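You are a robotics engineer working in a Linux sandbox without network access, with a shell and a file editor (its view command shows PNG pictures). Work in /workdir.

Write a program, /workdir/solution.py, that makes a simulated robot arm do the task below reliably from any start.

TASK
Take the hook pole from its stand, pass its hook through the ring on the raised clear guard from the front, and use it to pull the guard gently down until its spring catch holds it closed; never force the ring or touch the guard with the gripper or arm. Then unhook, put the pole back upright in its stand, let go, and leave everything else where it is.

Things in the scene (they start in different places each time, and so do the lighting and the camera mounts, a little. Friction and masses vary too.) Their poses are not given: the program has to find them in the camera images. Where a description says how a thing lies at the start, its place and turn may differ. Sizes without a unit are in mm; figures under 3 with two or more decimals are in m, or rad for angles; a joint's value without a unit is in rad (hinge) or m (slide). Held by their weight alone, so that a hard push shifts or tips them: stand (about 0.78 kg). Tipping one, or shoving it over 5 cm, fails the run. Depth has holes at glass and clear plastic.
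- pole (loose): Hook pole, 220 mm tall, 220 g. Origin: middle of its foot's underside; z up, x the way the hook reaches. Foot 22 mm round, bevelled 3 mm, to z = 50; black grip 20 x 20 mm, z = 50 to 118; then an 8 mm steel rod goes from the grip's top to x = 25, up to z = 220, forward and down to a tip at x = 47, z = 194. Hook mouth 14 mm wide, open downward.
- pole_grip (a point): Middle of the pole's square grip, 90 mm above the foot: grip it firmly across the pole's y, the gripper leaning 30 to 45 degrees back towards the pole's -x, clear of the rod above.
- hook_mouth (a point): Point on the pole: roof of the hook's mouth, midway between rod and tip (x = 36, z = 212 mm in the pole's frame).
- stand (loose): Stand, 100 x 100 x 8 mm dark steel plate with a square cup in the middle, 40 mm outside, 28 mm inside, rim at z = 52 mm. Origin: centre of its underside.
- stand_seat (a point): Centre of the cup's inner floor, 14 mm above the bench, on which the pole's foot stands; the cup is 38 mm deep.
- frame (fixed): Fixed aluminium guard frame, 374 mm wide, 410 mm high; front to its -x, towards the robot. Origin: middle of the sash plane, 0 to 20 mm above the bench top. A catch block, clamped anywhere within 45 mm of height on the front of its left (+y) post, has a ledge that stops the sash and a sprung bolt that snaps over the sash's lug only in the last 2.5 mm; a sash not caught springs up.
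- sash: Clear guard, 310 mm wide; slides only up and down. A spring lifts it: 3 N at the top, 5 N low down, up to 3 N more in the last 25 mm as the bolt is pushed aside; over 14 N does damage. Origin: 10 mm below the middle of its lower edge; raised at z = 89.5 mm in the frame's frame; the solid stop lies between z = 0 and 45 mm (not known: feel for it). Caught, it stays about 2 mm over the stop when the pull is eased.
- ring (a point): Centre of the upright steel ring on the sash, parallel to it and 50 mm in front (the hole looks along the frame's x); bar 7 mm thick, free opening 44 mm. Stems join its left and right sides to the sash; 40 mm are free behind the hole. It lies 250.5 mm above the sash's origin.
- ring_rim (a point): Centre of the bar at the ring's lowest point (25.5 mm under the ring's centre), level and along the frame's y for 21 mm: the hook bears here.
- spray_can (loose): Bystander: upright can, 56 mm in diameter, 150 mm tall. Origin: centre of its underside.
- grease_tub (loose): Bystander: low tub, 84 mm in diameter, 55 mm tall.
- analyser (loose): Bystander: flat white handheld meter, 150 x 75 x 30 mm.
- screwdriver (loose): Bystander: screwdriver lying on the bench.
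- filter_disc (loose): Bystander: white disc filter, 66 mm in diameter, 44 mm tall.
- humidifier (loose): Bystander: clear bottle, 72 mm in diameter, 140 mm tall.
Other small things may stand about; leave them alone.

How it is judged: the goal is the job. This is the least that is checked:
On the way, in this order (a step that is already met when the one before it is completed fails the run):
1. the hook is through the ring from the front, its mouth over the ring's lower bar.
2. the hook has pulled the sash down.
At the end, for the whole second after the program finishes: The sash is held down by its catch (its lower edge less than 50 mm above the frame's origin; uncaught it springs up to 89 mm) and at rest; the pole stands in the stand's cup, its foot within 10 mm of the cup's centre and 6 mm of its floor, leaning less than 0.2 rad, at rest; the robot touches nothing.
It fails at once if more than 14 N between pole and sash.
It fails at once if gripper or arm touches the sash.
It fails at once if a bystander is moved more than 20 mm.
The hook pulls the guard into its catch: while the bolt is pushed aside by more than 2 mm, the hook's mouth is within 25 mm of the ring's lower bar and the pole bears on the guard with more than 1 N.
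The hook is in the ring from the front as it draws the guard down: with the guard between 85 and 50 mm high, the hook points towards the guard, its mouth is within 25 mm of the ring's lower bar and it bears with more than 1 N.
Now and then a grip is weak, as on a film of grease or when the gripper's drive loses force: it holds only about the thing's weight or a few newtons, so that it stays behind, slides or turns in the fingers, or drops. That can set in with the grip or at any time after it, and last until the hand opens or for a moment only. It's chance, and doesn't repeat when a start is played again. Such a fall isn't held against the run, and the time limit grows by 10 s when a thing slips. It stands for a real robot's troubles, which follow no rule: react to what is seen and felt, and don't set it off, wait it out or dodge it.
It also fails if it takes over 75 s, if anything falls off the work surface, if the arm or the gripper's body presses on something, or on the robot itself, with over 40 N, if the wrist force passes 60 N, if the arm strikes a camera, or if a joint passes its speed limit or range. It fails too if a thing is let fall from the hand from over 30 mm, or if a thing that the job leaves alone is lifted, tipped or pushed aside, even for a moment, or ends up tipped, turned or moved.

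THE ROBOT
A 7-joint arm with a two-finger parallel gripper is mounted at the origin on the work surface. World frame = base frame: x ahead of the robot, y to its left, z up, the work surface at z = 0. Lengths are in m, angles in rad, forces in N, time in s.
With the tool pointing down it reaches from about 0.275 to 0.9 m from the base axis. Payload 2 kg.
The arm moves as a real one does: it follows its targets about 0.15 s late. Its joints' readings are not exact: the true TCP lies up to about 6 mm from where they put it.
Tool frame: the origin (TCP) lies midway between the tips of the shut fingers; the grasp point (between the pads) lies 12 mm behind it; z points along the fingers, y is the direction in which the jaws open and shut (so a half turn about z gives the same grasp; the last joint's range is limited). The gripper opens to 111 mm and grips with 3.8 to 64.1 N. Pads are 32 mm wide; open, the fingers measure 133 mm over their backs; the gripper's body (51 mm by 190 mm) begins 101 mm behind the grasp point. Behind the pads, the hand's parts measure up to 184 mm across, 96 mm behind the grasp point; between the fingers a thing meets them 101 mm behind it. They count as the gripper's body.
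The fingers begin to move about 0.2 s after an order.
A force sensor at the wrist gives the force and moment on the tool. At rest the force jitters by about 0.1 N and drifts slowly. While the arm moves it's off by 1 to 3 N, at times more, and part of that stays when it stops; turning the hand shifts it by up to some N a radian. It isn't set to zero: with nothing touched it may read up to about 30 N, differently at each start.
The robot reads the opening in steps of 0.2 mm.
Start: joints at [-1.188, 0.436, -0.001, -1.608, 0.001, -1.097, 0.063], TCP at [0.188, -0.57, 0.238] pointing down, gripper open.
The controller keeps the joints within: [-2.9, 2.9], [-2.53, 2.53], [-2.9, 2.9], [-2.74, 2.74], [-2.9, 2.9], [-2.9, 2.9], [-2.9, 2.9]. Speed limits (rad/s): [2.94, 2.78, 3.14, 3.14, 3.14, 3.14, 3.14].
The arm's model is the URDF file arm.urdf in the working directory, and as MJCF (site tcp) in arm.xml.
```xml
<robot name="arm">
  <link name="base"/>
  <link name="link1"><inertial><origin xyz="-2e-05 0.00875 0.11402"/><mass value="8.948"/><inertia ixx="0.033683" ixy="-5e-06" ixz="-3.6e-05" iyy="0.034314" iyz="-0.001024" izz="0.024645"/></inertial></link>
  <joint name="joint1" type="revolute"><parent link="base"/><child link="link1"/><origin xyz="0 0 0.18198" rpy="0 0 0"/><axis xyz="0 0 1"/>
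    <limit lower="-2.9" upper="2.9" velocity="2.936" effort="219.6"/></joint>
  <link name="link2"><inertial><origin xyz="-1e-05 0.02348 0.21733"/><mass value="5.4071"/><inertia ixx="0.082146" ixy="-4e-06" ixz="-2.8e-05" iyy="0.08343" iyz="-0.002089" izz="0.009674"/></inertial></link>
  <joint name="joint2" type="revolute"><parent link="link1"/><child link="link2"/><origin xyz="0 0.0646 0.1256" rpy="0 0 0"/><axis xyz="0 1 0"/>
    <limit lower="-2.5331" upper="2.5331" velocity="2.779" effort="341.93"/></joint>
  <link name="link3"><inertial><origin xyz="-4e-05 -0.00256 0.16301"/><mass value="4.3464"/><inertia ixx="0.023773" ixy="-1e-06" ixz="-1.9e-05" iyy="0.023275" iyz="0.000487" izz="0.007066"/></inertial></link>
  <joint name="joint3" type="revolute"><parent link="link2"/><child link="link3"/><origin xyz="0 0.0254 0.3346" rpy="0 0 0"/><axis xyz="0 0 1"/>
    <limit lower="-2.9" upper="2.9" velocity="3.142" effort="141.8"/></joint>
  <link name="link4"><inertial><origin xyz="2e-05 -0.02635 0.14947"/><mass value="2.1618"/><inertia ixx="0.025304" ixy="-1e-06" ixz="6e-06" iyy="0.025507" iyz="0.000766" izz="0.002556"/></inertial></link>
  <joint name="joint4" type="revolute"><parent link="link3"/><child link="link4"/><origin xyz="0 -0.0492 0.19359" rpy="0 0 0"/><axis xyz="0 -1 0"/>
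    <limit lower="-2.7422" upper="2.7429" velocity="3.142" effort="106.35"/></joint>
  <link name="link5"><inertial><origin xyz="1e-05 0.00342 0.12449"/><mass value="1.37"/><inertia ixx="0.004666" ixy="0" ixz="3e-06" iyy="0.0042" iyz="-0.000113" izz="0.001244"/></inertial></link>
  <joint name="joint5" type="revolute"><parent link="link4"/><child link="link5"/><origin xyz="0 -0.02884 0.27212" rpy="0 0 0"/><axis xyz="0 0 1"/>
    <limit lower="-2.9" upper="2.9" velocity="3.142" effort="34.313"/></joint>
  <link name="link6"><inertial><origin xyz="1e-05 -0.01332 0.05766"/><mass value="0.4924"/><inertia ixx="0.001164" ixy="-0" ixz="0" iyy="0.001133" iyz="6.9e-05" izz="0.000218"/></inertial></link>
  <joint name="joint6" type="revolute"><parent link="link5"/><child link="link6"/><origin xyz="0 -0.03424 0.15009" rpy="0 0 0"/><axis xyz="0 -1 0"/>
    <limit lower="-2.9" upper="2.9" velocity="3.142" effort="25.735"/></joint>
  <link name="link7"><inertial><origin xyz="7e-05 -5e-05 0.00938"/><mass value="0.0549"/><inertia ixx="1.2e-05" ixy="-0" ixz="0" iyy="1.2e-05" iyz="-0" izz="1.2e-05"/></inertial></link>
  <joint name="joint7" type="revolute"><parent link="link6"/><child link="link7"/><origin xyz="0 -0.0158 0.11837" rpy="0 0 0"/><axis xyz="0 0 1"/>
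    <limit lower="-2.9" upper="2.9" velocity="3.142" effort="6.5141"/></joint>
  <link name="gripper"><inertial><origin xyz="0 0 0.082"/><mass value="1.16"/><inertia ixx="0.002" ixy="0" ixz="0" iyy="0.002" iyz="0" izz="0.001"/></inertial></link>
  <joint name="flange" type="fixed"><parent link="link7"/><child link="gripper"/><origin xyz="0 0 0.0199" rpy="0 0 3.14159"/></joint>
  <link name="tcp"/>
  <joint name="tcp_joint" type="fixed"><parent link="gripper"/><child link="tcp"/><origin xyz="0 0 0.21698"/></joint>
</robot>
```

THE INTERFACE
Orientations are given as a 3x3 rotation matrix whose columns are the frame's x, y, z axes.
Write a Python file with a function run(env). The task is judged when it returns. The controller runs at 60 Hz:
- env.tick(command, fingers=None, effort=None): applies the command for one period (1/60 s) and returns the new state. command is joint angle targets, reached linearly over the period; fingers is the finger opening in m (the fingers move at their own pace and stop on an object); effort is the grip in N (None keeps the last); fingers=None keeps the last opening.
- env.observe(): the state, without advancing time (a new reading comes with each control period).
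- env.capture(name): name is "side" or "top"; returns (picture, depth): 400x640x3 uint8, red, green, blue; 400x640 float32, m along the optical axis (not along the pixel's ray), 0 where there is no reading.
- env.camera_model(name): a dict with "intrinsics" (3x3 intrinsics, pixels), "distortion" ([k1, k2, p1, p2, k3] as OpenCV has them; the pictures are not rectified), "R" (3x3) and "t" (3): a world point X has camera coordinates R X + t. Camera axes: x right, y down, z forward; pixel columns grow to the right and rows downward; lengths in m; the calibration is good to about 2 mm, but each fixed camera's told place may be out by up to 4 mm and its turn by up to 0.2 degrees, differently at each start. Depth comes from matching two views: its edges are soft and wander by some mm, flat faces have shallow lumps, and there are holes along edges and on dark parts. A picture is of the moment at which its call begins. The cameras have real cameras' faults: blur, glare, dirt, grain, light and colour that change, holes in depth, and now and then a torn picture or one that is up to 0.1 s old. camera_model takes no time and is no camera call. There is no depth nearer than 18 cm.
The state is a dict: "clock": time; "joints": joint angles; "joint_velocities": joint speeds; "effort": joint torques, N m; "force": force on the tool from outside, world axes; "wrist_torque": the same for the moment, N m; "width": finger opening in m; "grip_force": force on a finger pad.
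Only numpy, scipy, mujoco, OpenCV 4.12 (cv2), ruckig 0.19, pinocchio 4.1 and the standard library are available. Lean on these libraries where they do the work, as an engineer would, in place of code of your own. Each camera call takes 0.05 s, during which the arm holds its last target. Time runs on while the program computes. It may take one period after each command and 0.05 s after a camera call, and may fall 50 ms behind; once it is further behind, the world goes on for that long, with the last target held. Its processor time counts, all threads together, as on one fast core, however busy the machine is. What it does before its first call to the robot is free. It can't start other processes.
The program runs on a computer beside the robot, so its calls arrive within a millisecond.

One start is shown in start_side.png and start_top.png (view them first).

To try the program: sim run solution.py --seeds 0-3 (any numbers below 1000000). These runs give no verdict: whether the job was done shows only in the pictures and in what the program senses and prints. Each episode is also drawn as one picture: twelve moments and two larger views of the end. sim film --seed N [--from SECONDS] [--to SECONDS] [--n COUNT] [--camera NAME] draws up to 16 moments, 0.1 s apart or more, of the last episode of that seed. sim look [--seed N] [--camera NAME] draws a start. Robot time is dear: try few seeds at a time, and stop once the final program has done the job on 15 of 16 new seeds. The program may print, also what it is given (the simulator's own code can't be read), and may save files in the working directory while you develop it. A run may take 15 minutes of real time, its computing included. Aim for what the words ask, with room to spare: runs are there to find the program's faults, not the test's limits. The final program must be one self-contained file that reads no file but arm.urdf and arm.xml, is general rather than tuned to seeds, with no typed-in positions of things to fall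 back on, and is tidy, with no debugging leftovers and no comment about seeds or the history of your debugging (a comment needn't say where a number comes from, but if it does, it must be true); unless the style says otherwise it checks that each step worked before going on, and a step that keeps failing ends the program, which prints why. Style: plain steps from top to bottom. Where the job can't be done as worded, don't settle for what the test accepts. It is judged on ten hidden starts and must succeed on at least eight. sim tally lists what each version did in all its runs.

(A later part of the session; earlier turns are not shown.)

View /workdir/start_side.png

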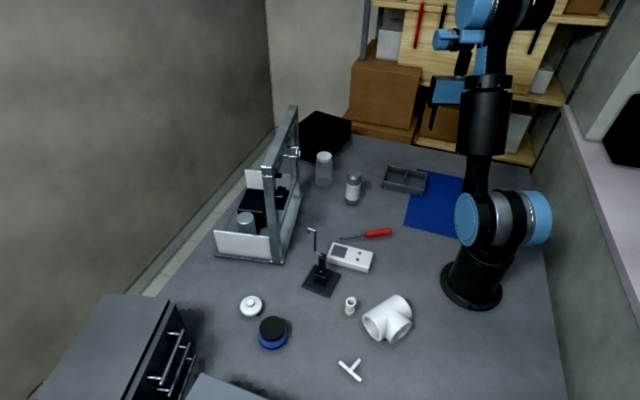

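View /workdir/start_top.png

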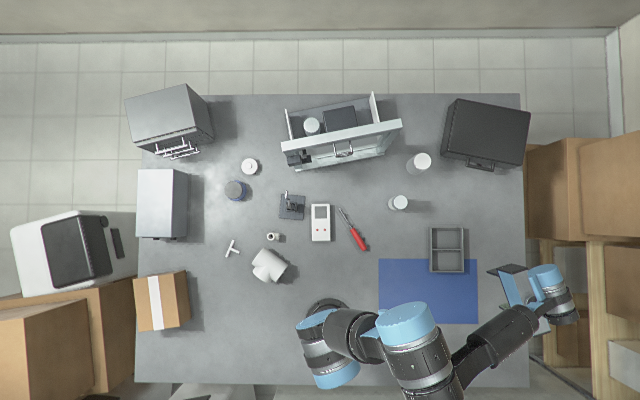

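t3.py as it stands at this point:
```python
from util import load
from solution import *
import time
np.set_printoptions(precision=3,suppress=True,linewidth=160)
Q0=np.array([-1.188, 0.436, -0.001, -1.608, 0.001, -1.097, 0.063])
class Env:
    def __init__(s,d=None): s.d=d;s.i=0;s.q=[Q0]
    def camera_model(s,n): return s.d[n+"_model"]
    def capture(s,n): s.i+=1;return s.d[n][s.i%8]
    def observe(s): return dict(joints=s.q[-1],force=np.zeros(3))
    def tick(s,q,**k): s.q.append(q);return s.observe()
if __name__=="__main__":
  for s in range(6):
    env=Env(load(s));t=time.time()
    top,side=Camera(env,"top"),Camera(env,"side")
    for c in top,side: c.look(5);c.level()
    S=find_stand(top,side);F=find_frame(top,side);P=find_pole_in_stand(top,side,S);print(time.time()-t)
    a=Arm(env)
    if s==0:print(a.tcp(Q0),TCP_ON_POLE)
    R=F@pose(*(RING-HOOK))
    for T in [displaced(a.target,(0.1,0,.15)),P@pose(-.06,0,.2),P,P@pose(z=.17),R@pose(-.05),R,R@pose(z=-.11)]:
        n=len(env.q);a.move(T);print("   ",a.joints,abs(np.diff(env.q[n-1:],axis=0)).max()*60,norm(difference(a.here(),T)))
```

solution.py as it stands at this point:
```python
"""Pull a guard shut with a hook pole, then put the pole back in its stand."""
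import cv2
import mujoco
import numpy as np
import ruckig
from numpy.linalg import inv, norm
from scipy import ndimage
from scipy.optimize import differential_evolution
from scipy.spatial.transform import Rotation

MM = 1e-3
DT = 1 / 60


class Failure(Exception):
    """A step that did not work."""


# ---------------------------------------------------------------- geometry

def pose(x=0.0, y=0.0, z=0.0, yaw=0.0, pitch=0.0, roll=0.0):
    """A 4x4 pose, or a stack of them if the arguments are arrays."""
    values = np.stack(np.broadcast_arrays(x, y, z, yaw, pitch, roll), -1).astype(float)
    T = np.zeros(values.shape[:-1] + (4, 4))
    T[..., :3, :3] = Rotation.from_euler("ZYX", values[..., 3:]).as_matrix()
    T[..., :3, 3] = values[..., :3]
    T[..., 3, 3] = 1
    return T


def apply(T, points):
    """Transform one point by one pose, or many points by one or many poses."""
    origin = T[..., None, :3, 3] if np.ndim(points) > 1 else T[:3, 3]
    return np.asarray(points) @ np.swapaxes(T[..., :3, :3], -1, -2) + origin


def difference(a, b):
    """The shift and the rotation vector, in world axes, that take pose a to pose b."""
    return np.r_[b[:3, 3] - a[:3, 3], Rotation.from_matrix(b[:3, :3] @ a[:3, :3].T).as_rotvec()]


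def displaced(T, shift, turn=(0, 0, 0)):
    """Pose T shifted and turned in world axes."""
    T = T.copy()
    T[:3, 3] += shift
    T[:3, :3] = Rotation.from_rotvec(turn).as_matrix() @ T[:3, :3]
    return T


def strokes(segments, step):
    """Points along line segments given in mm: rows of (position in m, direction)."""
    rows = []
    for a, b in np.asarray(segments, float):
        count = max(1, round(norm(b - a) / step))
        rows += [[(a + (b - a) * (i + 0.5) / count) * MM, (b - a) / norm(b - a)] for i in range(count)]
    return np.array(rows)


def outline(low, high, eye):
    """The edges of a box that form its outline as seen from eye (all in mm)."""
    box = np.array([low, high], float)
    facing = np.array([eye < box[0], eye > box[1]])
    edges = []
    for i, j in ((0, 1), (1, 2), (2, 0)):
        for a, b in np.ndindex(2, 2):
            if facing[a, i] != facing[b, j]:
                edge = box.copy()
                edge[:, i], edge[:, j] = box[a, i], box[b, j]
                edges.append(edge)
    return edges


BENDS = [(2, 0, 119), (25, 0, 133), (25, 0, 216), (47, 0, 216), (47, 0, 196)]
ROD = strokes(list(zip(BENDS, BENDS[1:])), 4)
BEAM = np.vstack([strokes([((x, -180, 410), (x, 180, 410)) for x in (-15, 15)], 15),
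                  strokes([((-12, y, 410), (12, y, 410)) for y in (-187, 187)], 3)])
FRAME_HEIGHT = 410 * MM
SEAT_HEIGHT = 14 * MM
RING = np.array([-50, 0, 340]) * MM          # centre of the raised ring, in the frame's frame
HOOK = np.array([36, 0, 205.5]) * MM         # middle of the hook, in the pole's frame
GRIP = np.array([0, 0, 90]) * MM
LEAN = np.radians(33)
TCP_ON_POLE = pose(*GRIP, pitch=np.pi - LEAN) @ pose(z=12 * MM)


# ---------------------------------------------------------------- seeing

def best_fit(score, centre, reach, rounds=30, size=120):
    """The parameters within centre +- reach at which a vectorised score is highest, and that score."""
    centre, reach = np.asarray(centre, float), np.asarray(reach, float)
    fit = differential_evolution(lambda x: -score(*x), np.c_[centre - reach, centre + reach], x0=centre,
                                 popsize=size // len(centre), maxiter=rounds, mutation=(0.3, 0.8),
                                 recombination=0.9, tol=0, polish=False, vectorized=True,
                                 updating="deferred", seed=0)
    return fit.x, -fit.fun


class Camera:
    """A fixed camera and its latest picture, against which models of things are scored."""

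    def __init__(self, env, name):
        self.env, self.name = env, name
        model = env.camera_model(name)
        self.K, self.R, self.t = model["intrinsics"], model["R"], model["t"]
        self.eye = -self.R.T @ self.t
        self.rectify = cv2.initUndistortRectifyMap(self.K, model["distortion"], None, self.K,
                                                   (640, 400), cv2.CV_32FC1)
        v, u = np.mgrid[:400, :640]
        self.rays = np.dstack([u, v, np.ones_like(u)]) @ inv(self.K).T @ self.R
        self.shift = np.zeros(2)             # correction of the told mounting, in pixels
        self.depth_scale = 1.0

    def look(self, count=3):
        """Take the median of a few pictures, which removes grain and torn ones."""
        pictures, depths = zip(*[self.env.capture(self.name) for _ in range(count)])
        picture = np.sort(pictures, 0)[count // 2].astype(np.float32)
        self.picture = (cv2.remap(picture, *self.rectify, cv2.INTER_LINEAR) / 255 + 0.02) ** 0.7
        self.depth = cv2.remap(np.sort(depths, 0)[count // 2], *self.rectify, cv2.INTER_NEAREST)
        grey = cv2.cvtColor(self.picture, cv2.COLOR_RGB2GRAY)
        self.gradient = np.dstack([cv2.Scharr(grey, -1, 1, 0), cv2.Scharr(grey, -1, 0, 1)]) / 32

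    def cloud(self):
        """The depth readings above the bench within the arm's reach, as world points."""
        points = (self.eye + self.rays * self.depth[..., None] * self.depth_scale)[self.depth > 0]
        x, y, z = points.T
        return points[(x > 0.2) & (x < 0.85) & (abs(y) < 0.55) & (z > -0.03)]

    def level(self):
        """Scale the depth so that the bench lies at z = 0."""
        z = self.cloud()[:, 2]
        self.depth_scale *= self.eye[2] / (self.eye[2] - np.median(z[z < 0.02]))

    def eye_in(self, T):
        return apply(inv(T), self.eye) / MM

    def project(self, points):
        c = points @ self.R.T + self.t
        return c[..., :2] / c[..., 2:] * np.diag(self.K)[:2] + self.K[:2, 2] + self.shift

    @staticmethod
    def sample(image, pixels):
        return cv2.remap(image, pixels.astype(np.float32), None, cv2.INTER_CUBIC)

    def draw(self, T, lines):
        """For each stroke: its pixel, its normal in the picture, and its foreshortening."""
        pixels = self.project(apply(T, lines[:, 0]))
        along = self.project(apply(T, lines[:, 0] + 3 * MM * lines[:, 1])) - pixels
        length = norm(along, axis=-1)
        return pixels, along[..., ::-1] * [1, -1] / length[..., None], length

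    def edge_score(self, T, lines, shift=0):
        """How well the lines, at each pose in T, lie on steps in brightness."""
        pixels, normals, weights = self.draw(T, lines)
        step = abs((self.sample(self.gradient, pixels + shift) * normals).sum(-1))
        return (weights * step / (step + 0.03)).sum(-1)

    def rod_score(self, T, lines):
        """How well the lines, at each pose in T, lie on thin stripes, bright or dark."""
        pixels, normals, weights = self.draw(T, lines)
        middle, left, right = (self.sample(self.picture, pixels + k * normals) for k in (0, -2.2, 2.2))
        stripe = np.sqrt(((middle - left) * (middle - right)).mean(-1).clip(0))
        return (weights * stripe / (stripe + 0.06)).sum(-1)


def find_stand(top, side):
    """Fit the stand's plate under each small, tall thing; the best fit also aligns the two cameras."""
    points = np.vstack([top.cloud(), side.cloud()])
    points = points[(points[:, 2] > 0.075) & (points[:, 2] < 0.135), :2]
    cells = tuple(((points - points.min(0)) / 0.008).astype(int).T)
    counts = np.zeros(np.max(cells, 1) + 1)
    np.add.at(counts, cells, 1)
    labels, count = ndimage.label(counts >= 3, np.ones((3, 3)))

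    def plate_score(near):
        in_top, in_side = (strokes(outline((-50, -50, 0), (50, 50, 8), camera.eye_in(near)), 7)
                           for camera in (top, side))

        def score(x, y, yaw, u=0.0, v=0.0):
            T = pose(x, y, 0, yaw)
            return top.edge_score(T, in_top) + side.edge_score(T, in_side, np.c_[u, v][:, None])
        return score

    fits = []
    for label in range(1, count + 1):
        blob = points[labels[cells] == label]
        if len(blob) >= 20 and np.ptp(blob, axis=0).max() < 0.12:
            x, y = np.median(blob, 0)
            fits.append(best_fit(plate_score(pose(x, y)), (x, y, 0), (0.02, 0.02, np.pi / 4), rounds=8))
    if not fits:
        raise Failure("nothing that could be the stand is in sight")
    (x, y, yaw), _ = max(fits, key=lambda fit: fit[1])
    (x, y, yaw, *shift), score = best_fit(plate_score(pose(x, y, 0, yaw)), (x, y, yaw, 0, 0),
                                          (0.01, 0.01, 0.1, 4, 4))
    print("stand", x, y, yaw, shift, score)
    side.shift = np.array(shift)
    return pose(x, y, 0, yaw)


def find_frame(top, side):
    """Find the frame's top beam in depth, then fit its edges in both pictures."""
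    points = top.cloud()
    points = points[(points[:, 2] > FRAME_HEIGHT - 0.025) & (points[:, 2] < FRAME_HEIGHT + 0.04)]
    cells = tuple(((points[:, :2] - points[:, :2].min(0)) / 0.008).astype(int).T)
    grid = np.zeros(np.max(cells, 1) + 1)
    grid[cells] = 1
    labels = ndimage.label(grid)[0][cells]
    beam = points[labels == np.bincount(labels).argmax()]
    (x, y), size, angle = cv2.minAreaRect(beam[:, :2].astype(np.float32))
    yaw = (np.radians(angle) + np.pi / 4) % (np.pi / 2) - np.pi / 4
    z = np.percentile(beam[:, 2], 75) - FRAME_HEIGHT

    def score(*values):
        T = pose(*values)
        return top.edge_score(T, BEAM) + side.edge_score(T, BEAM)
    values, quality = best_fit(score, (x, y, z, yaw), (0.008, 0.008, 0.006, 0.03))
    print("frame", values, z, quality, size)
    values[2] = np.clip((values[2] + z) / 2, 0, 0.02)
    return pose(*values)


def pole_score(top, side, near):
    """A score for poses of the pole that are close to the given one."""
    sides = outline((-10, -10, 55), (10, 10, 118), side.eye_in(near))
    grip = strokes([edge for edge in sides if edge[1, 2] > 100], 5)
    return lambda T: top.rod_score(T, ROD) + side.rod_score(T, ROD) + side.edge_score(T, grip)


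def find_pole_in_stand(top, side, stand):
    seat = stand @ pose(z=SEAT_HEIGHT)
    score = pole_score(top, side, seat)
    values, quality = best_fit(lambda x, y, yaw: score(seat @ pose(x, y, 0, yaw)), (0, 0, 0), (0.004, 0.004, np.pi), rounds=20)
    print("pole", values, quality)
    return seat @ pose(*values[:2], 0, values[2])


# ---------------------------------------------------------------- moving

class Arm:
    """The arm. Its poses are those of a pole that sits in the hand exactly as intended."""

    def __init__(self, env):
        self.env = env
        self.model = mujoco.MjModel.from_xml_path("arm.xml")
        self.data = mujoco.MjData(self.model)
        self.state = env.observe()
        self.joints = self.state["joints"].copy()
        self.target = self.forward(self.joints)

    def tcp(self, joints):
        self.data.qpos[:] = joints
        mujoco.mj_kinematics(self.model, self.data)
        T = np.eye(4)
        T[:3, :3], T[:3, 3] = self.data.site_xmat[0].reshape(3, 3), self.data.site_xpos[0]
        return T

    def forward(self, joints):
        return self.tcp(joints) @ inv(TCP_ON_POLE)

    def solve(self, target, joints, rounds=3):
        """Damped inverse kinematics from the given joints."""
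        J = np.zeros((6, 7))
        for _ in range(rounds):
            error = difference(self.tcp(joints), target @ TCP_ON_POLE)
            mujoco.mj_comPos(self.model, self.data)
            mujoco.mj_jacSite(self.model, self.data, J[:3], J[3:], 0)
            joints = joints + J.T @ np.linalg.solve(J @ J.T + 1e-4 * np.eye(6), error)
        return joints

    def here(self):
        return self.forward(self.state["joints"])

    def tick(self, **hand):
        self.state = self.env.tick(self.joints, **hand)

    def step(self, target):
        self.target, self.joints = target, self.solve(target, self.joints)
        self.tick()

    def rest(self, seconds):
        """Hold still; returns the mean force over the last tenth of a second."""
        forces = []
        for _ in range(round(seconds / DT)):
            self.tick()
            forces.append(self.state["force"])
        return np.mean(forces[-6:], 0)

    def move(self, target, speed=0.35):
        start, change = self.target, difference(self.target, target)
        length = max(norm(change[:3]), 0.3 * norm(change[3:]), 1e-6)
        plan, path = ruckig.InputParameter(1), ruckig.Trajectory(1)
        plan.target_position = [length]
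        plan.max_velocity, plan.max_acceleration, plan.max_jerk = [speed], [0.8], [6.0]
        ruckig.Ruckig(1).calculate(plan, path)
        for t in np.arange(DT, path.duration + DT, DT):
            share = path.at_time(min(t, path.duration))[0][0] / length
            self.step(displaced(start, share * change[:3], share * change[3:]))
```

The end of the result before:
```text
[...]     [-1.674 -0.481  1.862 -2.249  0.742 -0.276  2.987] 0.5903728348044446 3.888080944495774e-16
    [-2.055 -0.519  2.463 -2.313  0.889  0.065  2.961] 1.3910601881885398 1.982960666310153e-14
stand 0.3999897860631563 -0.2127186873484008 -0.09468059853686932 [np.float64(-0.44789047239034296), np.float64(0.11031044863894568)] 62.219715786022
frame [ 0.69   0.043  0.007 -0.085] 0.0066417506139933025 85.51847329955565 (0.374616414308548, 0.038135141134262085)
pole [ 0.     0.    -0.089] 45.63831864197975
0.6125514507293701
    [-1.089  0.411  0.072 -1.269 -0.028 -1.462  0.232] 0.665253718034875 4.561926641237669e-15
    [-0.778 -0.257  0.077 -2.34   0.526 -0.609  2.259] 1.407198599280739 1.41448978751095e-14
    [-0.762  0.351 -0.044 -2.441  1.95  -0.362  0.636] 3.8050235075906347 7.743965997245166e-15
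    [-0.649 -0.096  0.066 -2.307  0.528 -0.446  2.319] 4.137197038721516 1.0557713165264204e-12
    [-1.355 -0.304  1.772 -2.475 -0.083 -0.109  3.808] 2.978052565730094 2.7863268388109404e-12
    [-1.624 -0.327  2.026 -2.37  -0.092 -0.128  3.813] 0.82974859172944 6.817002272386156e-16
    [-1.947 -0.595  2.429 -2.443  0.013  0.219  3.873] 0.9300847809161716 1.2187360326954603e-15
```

```bash
cd /workdir; python3 - <<'E'
s=open("solution.py").read()
s=s.replace("@ pose(z=12 * MM)","@ pose(z=12 * MM, yaw=np.pi)")
s=s[:s.index("    def solve(self")]+'''    def solve(self, target, slant, joints):
        """Inverse kinematics from nearby joints.

        The seventh equation sets the forearm's slant out of the hook's plane,
        which keeps the wrist from straightening into its singularity.
        """
        J = np.zeros((7, 7))
        for _ in range(2):
            error = np.r_[difference(self.tcp(joints), target @ TCP_ON_POLE), slant - slant_of(joints)]
            mujoco.mj_comPos(self.model, self.data)
            mujoco.mj_jacSite(self.model, self.data, J[:3], J[3:6], 0)
            J[6, 5:] = np.cos(joints[5]) * np.sin(joints[6]), np.sin(joints[5]) * np.cos(joints[6])
            joints = joints + J.T @ np.linalg.solve(J @ J.T + 1e-5 * np.eye(7), error)
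        return joints

    def here(self):
        return self.forward(self.state["joints"])

    def tick(self, **hand):
        self.state = self.env.tick(self.joints, **hand)

    def step(self, target):
        self.target, self.joints = target, self.solve(target, self.slant, self.joints)
        self.tick()

    def rest(self, seconds):
        """Hold still; returns the mean force over the last tenth of a second."""
        forces = []
        for _ in range(round(seconds / DT)):
            self.tick()
            forces.append(self.state["force"])
        return np.mean(forces[-6:], 0)

    def move(self, target, speed=0.35, slant=None):
        """Move in a straight line, slowly enough for every joint."""
        start, change = self.target, difference(self.target, target)
        slant = self.slant if slant is None else slant
        length = max(norm(change[:3]), 0.25 * norm(change[3:]), 1e-4)
        shares = np.linspace(0, 1, 4 + int(length / 0.01))
        knots = [self.joints]
        for share in shares[1:]:
            knots.append(self.solve(displaced(start, share * change[:3], share * change[3:]),
                                    self.slant + share * (slant - self.slant), knots[-1]))
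        if (abs(np.array(knots)) > self.model.jnt_range[:, 1] - 0.02).any() \\
                or norm(difference(self.forward(knots[-1]), target)) > 2 * MM:
            raise Failure("a move is out of the arm's reach")
        path = CubicSpline(shares * length, knots)
        plan, profile = ruckig.InputParameter(1), ruckig.Trajectory(1)
        plan.target_position = [length]
        plan.max_velocity = [min(speed, JOINT_SPEED / (abs(path(path.x, 1)).max() + 1e-6))]
        plan.max_acceleration, plan.max_jerk = [0.8], [6.0]
        ruckig.Ruckig(1).calculate(plan, profile)
        for t in np.arange(DT, profile.duration + DT, DT):
            self.joints = path(profile.at_time(min(t, profile.duration))[0][0])
            self.tick()
        self.target, self.slant = target, slant
'''
s=s.replace("class Arm:",'''JOINT_SPEED = 1.8
SLANT = 0.42


def slant_of(joints):
    """The sine of the forearm's angle out of the plane across which the jaws close."""
    return np.sin(joints[5]) * np.sin(joints[6])


class Arm:''').replace("        self.target = self.forward(self.joints)\n","        self.target, self.slant = self.forward(self.joints), slant_of(self.joints)\n").replace("from scipy.optimize","from scipy.interpolate import CubicSpline\nfrom scipy.optimize")
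open("solution.py","w").write(s)
E
cat > t4.py <<'E'
from t3 import *
import sys
rng=np.random.default_rng(0)
for i in range(24):
    sd=rng.choice([-1,1]);P=pose(rng.uniform(.37,.58),sd*rng.uniform(.15,.42),.014,rng.uniform(-.45,.45))
    F=pose(rng.uniform(.56,.72),rng.uniform(-.15,.15),0.01,rng.uniform(-.25,.25));R=F@pose(*(RING-HOOK))
    env=Env();a=Arm(env);el=[]
    try:
      for j,T in enumerate([displaced(a.target,(0.12,0.05,.13)),P@pose(-.06,0,.15),P,P@pose(z=.17),R@pose(-.05),R,R@pose(z=-.11)]):
        a.move(T,slant=None if j==0 else float(sys.argv[1])*sd*SLANT);el.append(a.data.xpos[3].copy())
    except Failure as e: print("FAIL",j)
    q=np.array(env.q);print(P[:2,3],F[:2,3],"t %.1f"%(len(q)/60),"max",abs(q).max(0),"v %.2f"%(abs(np.diff(q,axis=0)).max()*60),"elbow",el[-1],np.min(el[1:]+[[9,9,9]],0)[[0,2]])
E
python3 t4.py 1; echo; python3 t4.py -1
```

```text
FAIL 1
[0.427 0.161] [0.69  0.124] t 1.1 max [1.188 0.531 0.598 1.608 0.292 1.424 0.063] v 1.12 elbow [ 0.19  -0.025  0.596] [9 9]
[0.523 0.297] [ 0.691 -0.149] t 10.1 max [1.543 0.796 1.471 2.062 1.756 1.424 1.695] v 1.80 elbow [0.186 0.041 0.597] [-0.084  0.542]
[0.523 0.197] [ 0.647 -0.06 ] t 8.9 max [1.428 0.684 1.407 2.118 1.875 1.424 1.692] v 1.80 elbow [0.143 0.156 0.582] [-0.064  0.567]
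FAIL 1
[ 0.376 -0.184] [0.664 0.035] t 1.1 max [1.188 0.531 0.598 1.608 0.292 1.424 0.063] v 1.12 elbow [ 0.19  -0.025  0.596] [9 9]
FAIL 4
[ 0.576 -0.335] [ 0.67  -0.033] t 7.8 max [2.208 1.412 2.326 2.282 1.48  1.467 0.468] v 1.78 elbow [ 0.032 -0.333  0.4  ] [-0.004  0.36 ]
FAIL 1
[0.522 0.292] [0.638 0.117] t 1.1 max [1.188 0.531 0.598 1.608 0.292 1.424 0.063] v 1.12 elbow [ 0.19  -0.025  0.596] [9 9]
[0.49  0.237] [ 0.614 -0.033] t 9.8 max [1.644 1.029 1.628 2.172 1.776 1.424 1.945] v 1.80 elbow [0.144 0.11  0.603] [-0.111  0.48 ]
FAIL 1
[ 0.418 -0.318] [0.693 0.086] t 1.1 max [1.188 0.531 0.598 1.608 0.292 1.424 0.063] v 1.12 elbow [ 0.19  -0.025  0.596] [9 9]
FAIL 1
[0.382 0.241] [0.632 0.089] t 1.1 max [1.188 0.531 0.598 1.608 0.292 1.424 0.063] v 1.12 elbow [ 0.19  -0.025  0.596] [9 9]
FAIL 1
[0.381 0.259] [0.575 0.024] t 1.1 max [1.188 0.531 0.598 1.608 0.292 1.424 0.063] v 1.12 elbow [ 0.19  -0.025  0.596] [9 9]
FAIL 1
[0.412 0.404] [0.577 0.039] t 1.1 max [1.188 0.531 0.598 1.608 0.292 1.424 0.063] v 1.12 elbow [ 0.19  -0.025  0.596] [9 9]
FAIL 1
[0.462 0.408] [0.628 0.036] t 1.1 max [1.188 0.531 0.598 1.608 0.292 1.424 0.063] v 1.12 elbow [ 0.19  -0.025  0.596] [9 9]
FAIL 1
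[0.467 0.355] [0.645 0.086] t 1.1 max [1.188 0.531 0.598 1.608 0.292 1.424 0.063] v 1.12 elbow [ 0.19  -0.025  0.596] [9 9]
[0.524 0.342] [0.578 0.069] t 9.4 max [1.591 0.886 1.507 2.248 1.835 1.424 1.929] v 1.80 elbow [0.094 0.165 0.597] [-0.095  0.519]
[0.373 0.383] [ 0.713 -0.105] t 11.7 max [2.011 1.024 1.821 2.199 1.793 1.424 1.649] v 1.80 elbow [0.187 0.055 0.594] [-0.203  0.482]
FAIL 1
[0.557 0.372] [0.597 0.091] t 1.1 max [1.188 0.531 0.598 1.608 0.292 1.424 0.063] v 1.12 elbow [ 0.19  -0.025  0.596] [9 9]
[0.483 0.27 ] [0.566 0.07 ] t 9.3 max [1.646 0.734 1.554 2.262 1.933 1.424 1.725] v 1.80 elbow [0.064 0.203 0.581] [-0.105  0.556]
FAIL 1
[ 0.376 -0.344] [0.681 0.004] t 1.1 max [1.188 0.531 0.598 1.608 0.292 1.424 0.063] v 1.12 elbow [ 0.19  -0.025  0.596] [9 9]
FAIL 1
[ 0.547 -0.168] [0.629 0.14 ] t 1.1 max [1.188 0.531 0.598 1.608 0.292 1.424 0.063] v 1.12 elbow [ 0.19  -0.025  0.596] [9 9]
FAIL 4
[ 0.424 -0.215] [ 0.596 -0.113] t 12.0 max [2.662 1.449 2.735 2.668 1.208 1.512 0.481] v 1.82 elbow [-0.047 -0.328  0.411] [-0.069  0.349]
FAIL 1
[0.486 0.369] [ 0.606 -0.026] t 1.1 max [1.188 0.531 0.598 1.608 0.292 1.424 0.063] v 1.12 elbow [ 0.19  -0.025  0.596] [9 9]
FAIL 1
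[0.502 0.409] [0.648 0.028] t 1.1 max [1.188 0.531 0.598 1.608 0.292 1.424 0.063] v 1.12 elbow [ 0.19  -0.025  0.596] [9 9]
FAIL 1
[0.455 0.396] [ 0.692 -0.025] t 1.1 max [1.188 0.531 0.598 1.608 0.292 1.424 0.063] v 1.12 elbow [ 0.19  -0.025  0.596] [9 9]
FAIL 1
[ 0.372 -0.249] [ 0.664 -0.068] t 1.1 max [1.188 0.531 0.598 1.608 0.292 1.424 0.063] v 1.12 elbow [ 0.19  -0.025  0.596] [9 9]

FAIL 2
[0.427 0.161] [0.69  0.124] t 4.6 max [1.914 0.802 1.613 2.174 0.498 1.424 0.847] v 1.80 elbow [-0.166  0.196  0.54 ] [-0.166  0.54 ]
FAIL 1
[0.523 0.297] [ 0.691 -0.149] t 1.1 max [1.188 0.531 0.598 1.608 0.292 1.424 0.063] v 1.12 elbow [ 0.19  -0.025  0.596] [9 9]
FAIL 1
[0.523 0.197] [ 0.647 -0.06 ] t 1.1 max [1.188 0.531 0.598 1.608 0.292 1.424 0.063] v 1.12 elbow [ 0.19  -0.025  0.596] [9 9]
FAIL 1
[ 0.376 -0.184] [0.664 0.035] t 1.1 max [1.188 0.531 0.598 1.608 0.292 1.424 0.063] v 1.12 elbow [ 0.19  -0.025  0.596] [9 9]
[ 0.576 -0.335] [ 0.67  -0.033] t 9.7 max [1.748 0.788 1.279 2.075 1.684 1.424 1.624] v 1.80 elbow [0.125 0.221 0.543] [0.047 0.543]
FAIL 4
[0.522 0.292] [0.638 0.117] t 7.7 max [1.667 0.578 1.446 2.318 1.602 1.424 2.399] v 1.80 elbow [-0.068  0.185  0.593] [-0.101  0.588]
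FAIL 1
[0.49  0.237] [ 0.614 -0.033] t 1.1 max [1.188 0.531 0.598 1.608 0.292 1.424 0.063] v 1.12 elbow [ 0.19  -0.025  0.596] [9 9]
[ 0.418 -0.318] [0.693 0.086] t 9.2 max [1.188 0.981 1.407 2.203 1.765 1.424 2.092] v 1.80 elbow [0.079 0.281 0.494] [0.018 0.494]
FAIL 2
[0.382 0.241] [0.632 0.089] t 5.4 max [2.069 0.961 1.741 2.198 0.678 1.424 0.69 ] v 1.80 elbow [-0.21   0.198  0.499] [-0.21   0.499]
FAIL 2
[0.381 0.259] [0.575 0.024] t 5.6 max [2.089 0.941 1.753 2.199 0.661 1.424 0.707] v 1.80 elbow [-0.212  0.19   0.505] [-0.212  0.505]
FAIL 4
[0.412 0.404] [0.577 0.039] t 11.1 max [1.992 1.023 1.707 2.251 1.366 1.424 2.441] v 1.85 elbow [-0.161  0.227  0.514] [-0.199  0.482]
FAIL 4
[0.462 0.408] [0.628 0.036] t 8.8 max [1.885 0.676 1.616 2.234 1.517 1.424 2.35 ] v 1.80 elbow [-0.108  0.19   0.576] [-0.141  0.569]
FAIL 4
[0.467 0.355] [0.645 0.086] t 8.7 max [1.88  0.535 1.603 2.369 1.649 1.424 2.423] v 1.80 elbow [-0.092  0.158  0.602] [-0.121  0.599]
FAIL 1
[0.524 0.342] [0.578 0.069] t 1.1 max [1.188 0.531 0.598 1.608 0.292 1.424 0.063] v 1.12 elbow [ 0.19  -0.025  0.596] [9 9]
FAIL 1
[0.373 0.383] [ 0.713 -0.105] t 1.1 max [1.188 0.531 0.598 1.608 0.292 1.424 0.063] v 1.12 elbow [ 0.19  -0.025  0.596] [9 9]
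FAIL 4
[0.557 0.372] [0.597 0.091] t 7.3 max [1.568 0.559 1.384 2.139 1.55  1.424 2.208] v 1.80 elbow [-0.04   0.19   0.595] [-0.069  0.591]
FAIL 1
[0.483 0.27 ] [0.566 0.07 ] t 1.1 max [1.188 0.531 0.598 1.608 0.292 1.424 0.063] v 1.12 elbow [ 0.19  -0.025  0.596] [9 9]
[ 0.376 -0.344] [0.681 0.004] t 8.9 max [1.188 0.563 0.855 2.233 1.765 1.424 2.148] v 1.80 elbow [0.152 0.13  0.591] [0.057 0.591]
[ 0.547 -0.168] [0.629 0.14 ] t 8.4 max [1.355 0.819 1.375 2.102 1.762 1.424 1.871] v 1.72 elbow [0.044 0.257 0.536] [-0.037  0.536]
FAIL 1
[ 0.424 -0.215] [ 0.596 -0.113] t 1.1 max [1.188 0.531 0.598 1.608 0.292 1.424 0.063] v 1.12 elbow [ 0.19  -0.025  0.596] [9 9]
FAIL 4
[0.486 0.369] [ 0.606 -0.026] t 8.4 max [1.815 0.531 1.558 2.323 1.685 1.424 2.36 ] v 1.80 elbow [-0.071  0.154  0.61 ] [-0.097  0.602]
FAIL 4
[0.502 0.409] [0.648 0.028] t 8.6 max [1.774 0.872 1.542 2.078 1.295 1.424 2.223] v 1.80 elbow [-0.101  0.238  0.538] [-0.138  0.523]
FAIL 4
[0.455 0.396] [ 0.692 -0.025] t 6.9 max [1.691 1.604 1.964 2.025 1.342 1.444 0.549] v 1.80 elbow [-0.104  0.327  0.358] [-0.126  0.301]
[ 0.372 -0.249] [ 0.664 -0.068] t 8.6 max [1.188 0.552 1.481 2.373 1.954 1.424 2.272] v 1.80 elbow [0.161 0.115 0.592] [0.006 0.592]
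```

```bash
cd /workdir; python3 - <<'E'
s=open("solution.py").read()
a=s.index("def slant_of");b=s.index("class Arm:")
s=s[:a]+s[b:]
s=s.replace("SLANT = 0.42","SWING = 0.26")
s=s.replace("self.target, self.slant = self.forward(self.joints), slant_of(self.joints)","self.target = self.forward(self.joints)\n        self.swing = self.elbow()[0]")
a=s.index("    def solve(self");b=s.index("    def here")
s=s[:a]+'''    def elbow(self):
        """How far the elbow is swung to the left of the line from base to wrist, and that direction."""
        x, y, _ = self.data.body("link6").xpos
        left = np.array([-y, x, 0]) / np.hypot(x, y)
        return left @ self.data.body("link4").xpos, left

    def solve(self, target, swing, joints):
        """Inverse kinematics from nearby joints; the elbow's swing is the seventh equation."""
        J, at_elbow = np.zeros((7, 7)), np.zeros((3, 7))
        for _ in range(3):
            error = difference(self.tcp(joints), target @ TCP_ON_POLE)
            present, left = self.elbow()
            mujoco.mj_comPos(self.model, self.data)
            mujoco.mj_jacSite(self.model, self.data, J[:3], J[3:6], 0)
            mujoco.mj_jacBody(self.model, self.data, at_elbow, None, self.model.body("link4").id)
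            J[6] = left @ at_elbow
            joints = joints + J.T @ np.linalg.solve(J @ J.T + 1e-5 * np.eye(7), np.r_[error, swing - present])
        return joints

'''+s[b:]
s=s.replace("slant","swing")
open("solution.py","w").write(s)
E
cat > t4.py <<'E'
from t3 import *
import sys
for sw in (.2,.26,.32):
  rng=np.random.default_rng(0);out=[]
  for i in range(60):
    sd=rng.choice([-1,1]);P=pose(rng.uniform(.37,.58),sd*rng.uniform(.15,.42),.014,rng.uniform(-.45,.45))
    F=pose(rng.uniform(.56,.72),rng.uniform(-.15,.15),0.01,rng.uniform(-.25,.25));R=F@pose(*(RING-HOOK))
    env=Env();a=Arm(env);el=[]
    try:
      for j,T in enumerate([displaced(a.target,(0.15,0.05,.13)),P@pose(-.06,0,.15),P,P@pose(z=.17),R@pose(-.05),R,R@pose(z=-.11)]):
        a.move(T,swing=None if j==0 else -sd*sw+.04);el.append(a.data.xpos[4].copy())
    except Failure as e: print("FAIL",j,P[:2,3],F[:2,3],a.joints);continue
    q=np.array(env.q);out.append([sd,len(q)/60,*abs(q).max(0),abs(q[:,5]).min(),abs(q[:,1]).min(),*np.min(el,0),*np.max(el,0)])
  out=np.array(out)
  for sd in(-1,1):o=out[out[:,0]==sd];print(sw,o.min(0),"\n   ",o.max(0))
E
python3 t4.py
```

```text
FAIL 1 [0.427 0.161] [0.69  0.124] [-0.927  0.395 -0.009 -1.345  0.004 -1.4    0.317]
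FAIL 1 [0.523 0.297] [ 0.691 -0.149] [-0.927  0.395 -0.009 -1.345  0.004 -1.4    0.317]
FAIL 1 [0.523 0.197] [ 0.647 -0.06 ] [-0.927  0.395 -0.009 -1.345  0.004 -1.4    0.317]
FAIL 1 [0.522 0.292] [0.638 0.117] [-0.927  0.395 -0.009 -1.345  0.004 -1.4    0.317]
FAIL 1 [0.49  0.237] [ 0.614 -0.033] [-0.927  0.395 -0.009 -1.345  0.004 -1.4    0.317]
FAIL 1 [0.382 0.241] [0.632 0.089] [-0.927  0.395 -0.009 -1.345  0.004 -1.4    0.317]
FAIL 1 [0.381 0.259] [0.575 0.024] [-0.927  0.395 -0.009 -1.345  0.004 -1.4    0.317]
FAIL 1 [0.412 0.404] [0.577 0.039] [-0.927  0.395 -0.009 -1.345  0.004 -1.4    0.317]
FAIL 1 [0.462 0.408] [0.628 0.036] [-0.927  0.395 -0.009 -1.345  0.004 -1.4    0.317]
FAIL 1 [0.467 0.355] [0.645 0.086] [-0.927  0.395 -0.009 -1.345  0.004 -1.4    0.317]
FAIL 1 [0.524 0.342] [0.578 0.069] [-0.927  0.395 -0.009 -1.345  0.004 -1.4    0.317]
FAIL 1 [0.373 0.383] [ 0.713 -0.105] [-0.927  0.395 -0.009 -1.345  0.004 -1.4    0.317]
FAIL 1 [0.557 0.372] [0.597 0.091] [-0.927  0.395 -0.009 -1.345  0.004 -1.4    0.317]
FAIL 1 [0.483 0.27 ] [0.566 0.07 ] [-0.927  0.395 -0.009 -1.345  0.004 -1.4    0.317]
FAIL 1 [0.486 0.369] [ 0.606 -0.026] [-0.927  0.395 -0.009 -1.345  0.004 -1.4    0.317]
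FAIL 1 [0.502 0.409] [0.648 0.028] [-0.927  0.395 -0.009 -1.345  0.004 -1.4    0.317]
FAIL 1 [0.455 0.396] [ 0.692 -0.025] [-0.927  0.395 -0.009 -1.345  0.004 -1.4    0.317]
FAIL 1 [0.397 0.383] [ 0.621 -0.021] [-0.927  0.395 -0.009 -1.345  0.004 -1.4    0.317]
FAIL 1 [0.575 0.359] [0.603 0.109] [-0.927  0.395 -0.009 -1.345  0.004 -1.4    0.317]
FAIL 1 [0.51  0.409] [0.68  0.108] [-0.927  0.395 -0.009 -1.345  0.004 -1.4    0.317]
FAIL 1 [0.511 0.343] [0.623 0.123] [-0.927  0.395 -0.009 -1.345  0.004 -1.4    0.317]
FAIL 1 [0.511 0.203] [0.656 0.139] [-0.927  0.395 -0.009 -1.345  0.004 -1.4    0.317]
FAIL 1 [0.526 0.198] [0.57  0.068] [-0.927  0.395 -0.009 -1.345  0.004 -1.4    0.317]
FAIL 1 [0.472 0.264] [0.574 0.063] [-0.927  0.395 -0.009 -1.345  0.004 -1.4    0.317]
FAIL 1 [0.438 0.365] [ 0.618 -0.025] [-0.927  0.395 -0.009 -1.345  0.004 -1.4    0.317]
FAIL 1 [0.394 0.26 ] [0.679 0.106] [-0.927  0.395 -0.009 -1.345  0.004 -1.4    0.317]
FAIL 1 [0.476 0.353] [0.636 0.109] [-0.927  0.395 -0.009 -1.345  0.004 -1.4    0.317]
FAIL 1 [0.531 0.304] [ 0.623 -0.128] [-0.927  0.395 -0.009 -1.345  0.004 -1.4    0.317]
FAIL 1 [0.482 0.37 ] [ 0.616 -0.099] [-0.927  0.395 -0.009 -1.345  0.004 -1.4    0.317]
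FAIL 1 [0.462 0.309] [ 0.676 -0.066] [-0.927  0.395 -0.009 -1.345  0.004 -1.4    0.317]
FAIL 1 [0.551 0.302] [ 0.704 -0.124] [-0.927  0.395 -0.009 -1.345  0.004 -1.4    0.317]
FAIL 1 [0.487 0.153] [0.675 0.044] [-0.927  0.395 -0.009 -1.345  0.004 -1.4    0.317]
0.2 [-1.     7.417  1.188  0.72   1.125  1.975  1.578  1.4    1.67   0.156  0.311 -0.069 -0.158  0.633  0.284  0.15   0.795] 
    [-1.     9.317  1.573  0.977  1.551  2.344  1.971  1.474  2.519  0.851  0.392  0.155 -0.138  0.731  0.403  0.327  0.795]
Traceback (most recent call last):
  File "/workdir/t4.py", line 15, in <module>
    for sd in(-1,1):o=out[out[:,0]==sd];print(sw,o.min(0),"\n   ",o.max(0))
                                                 ~~~~~^^^
ValueError: zero-size array to reduction operation minimum which has no identity
```

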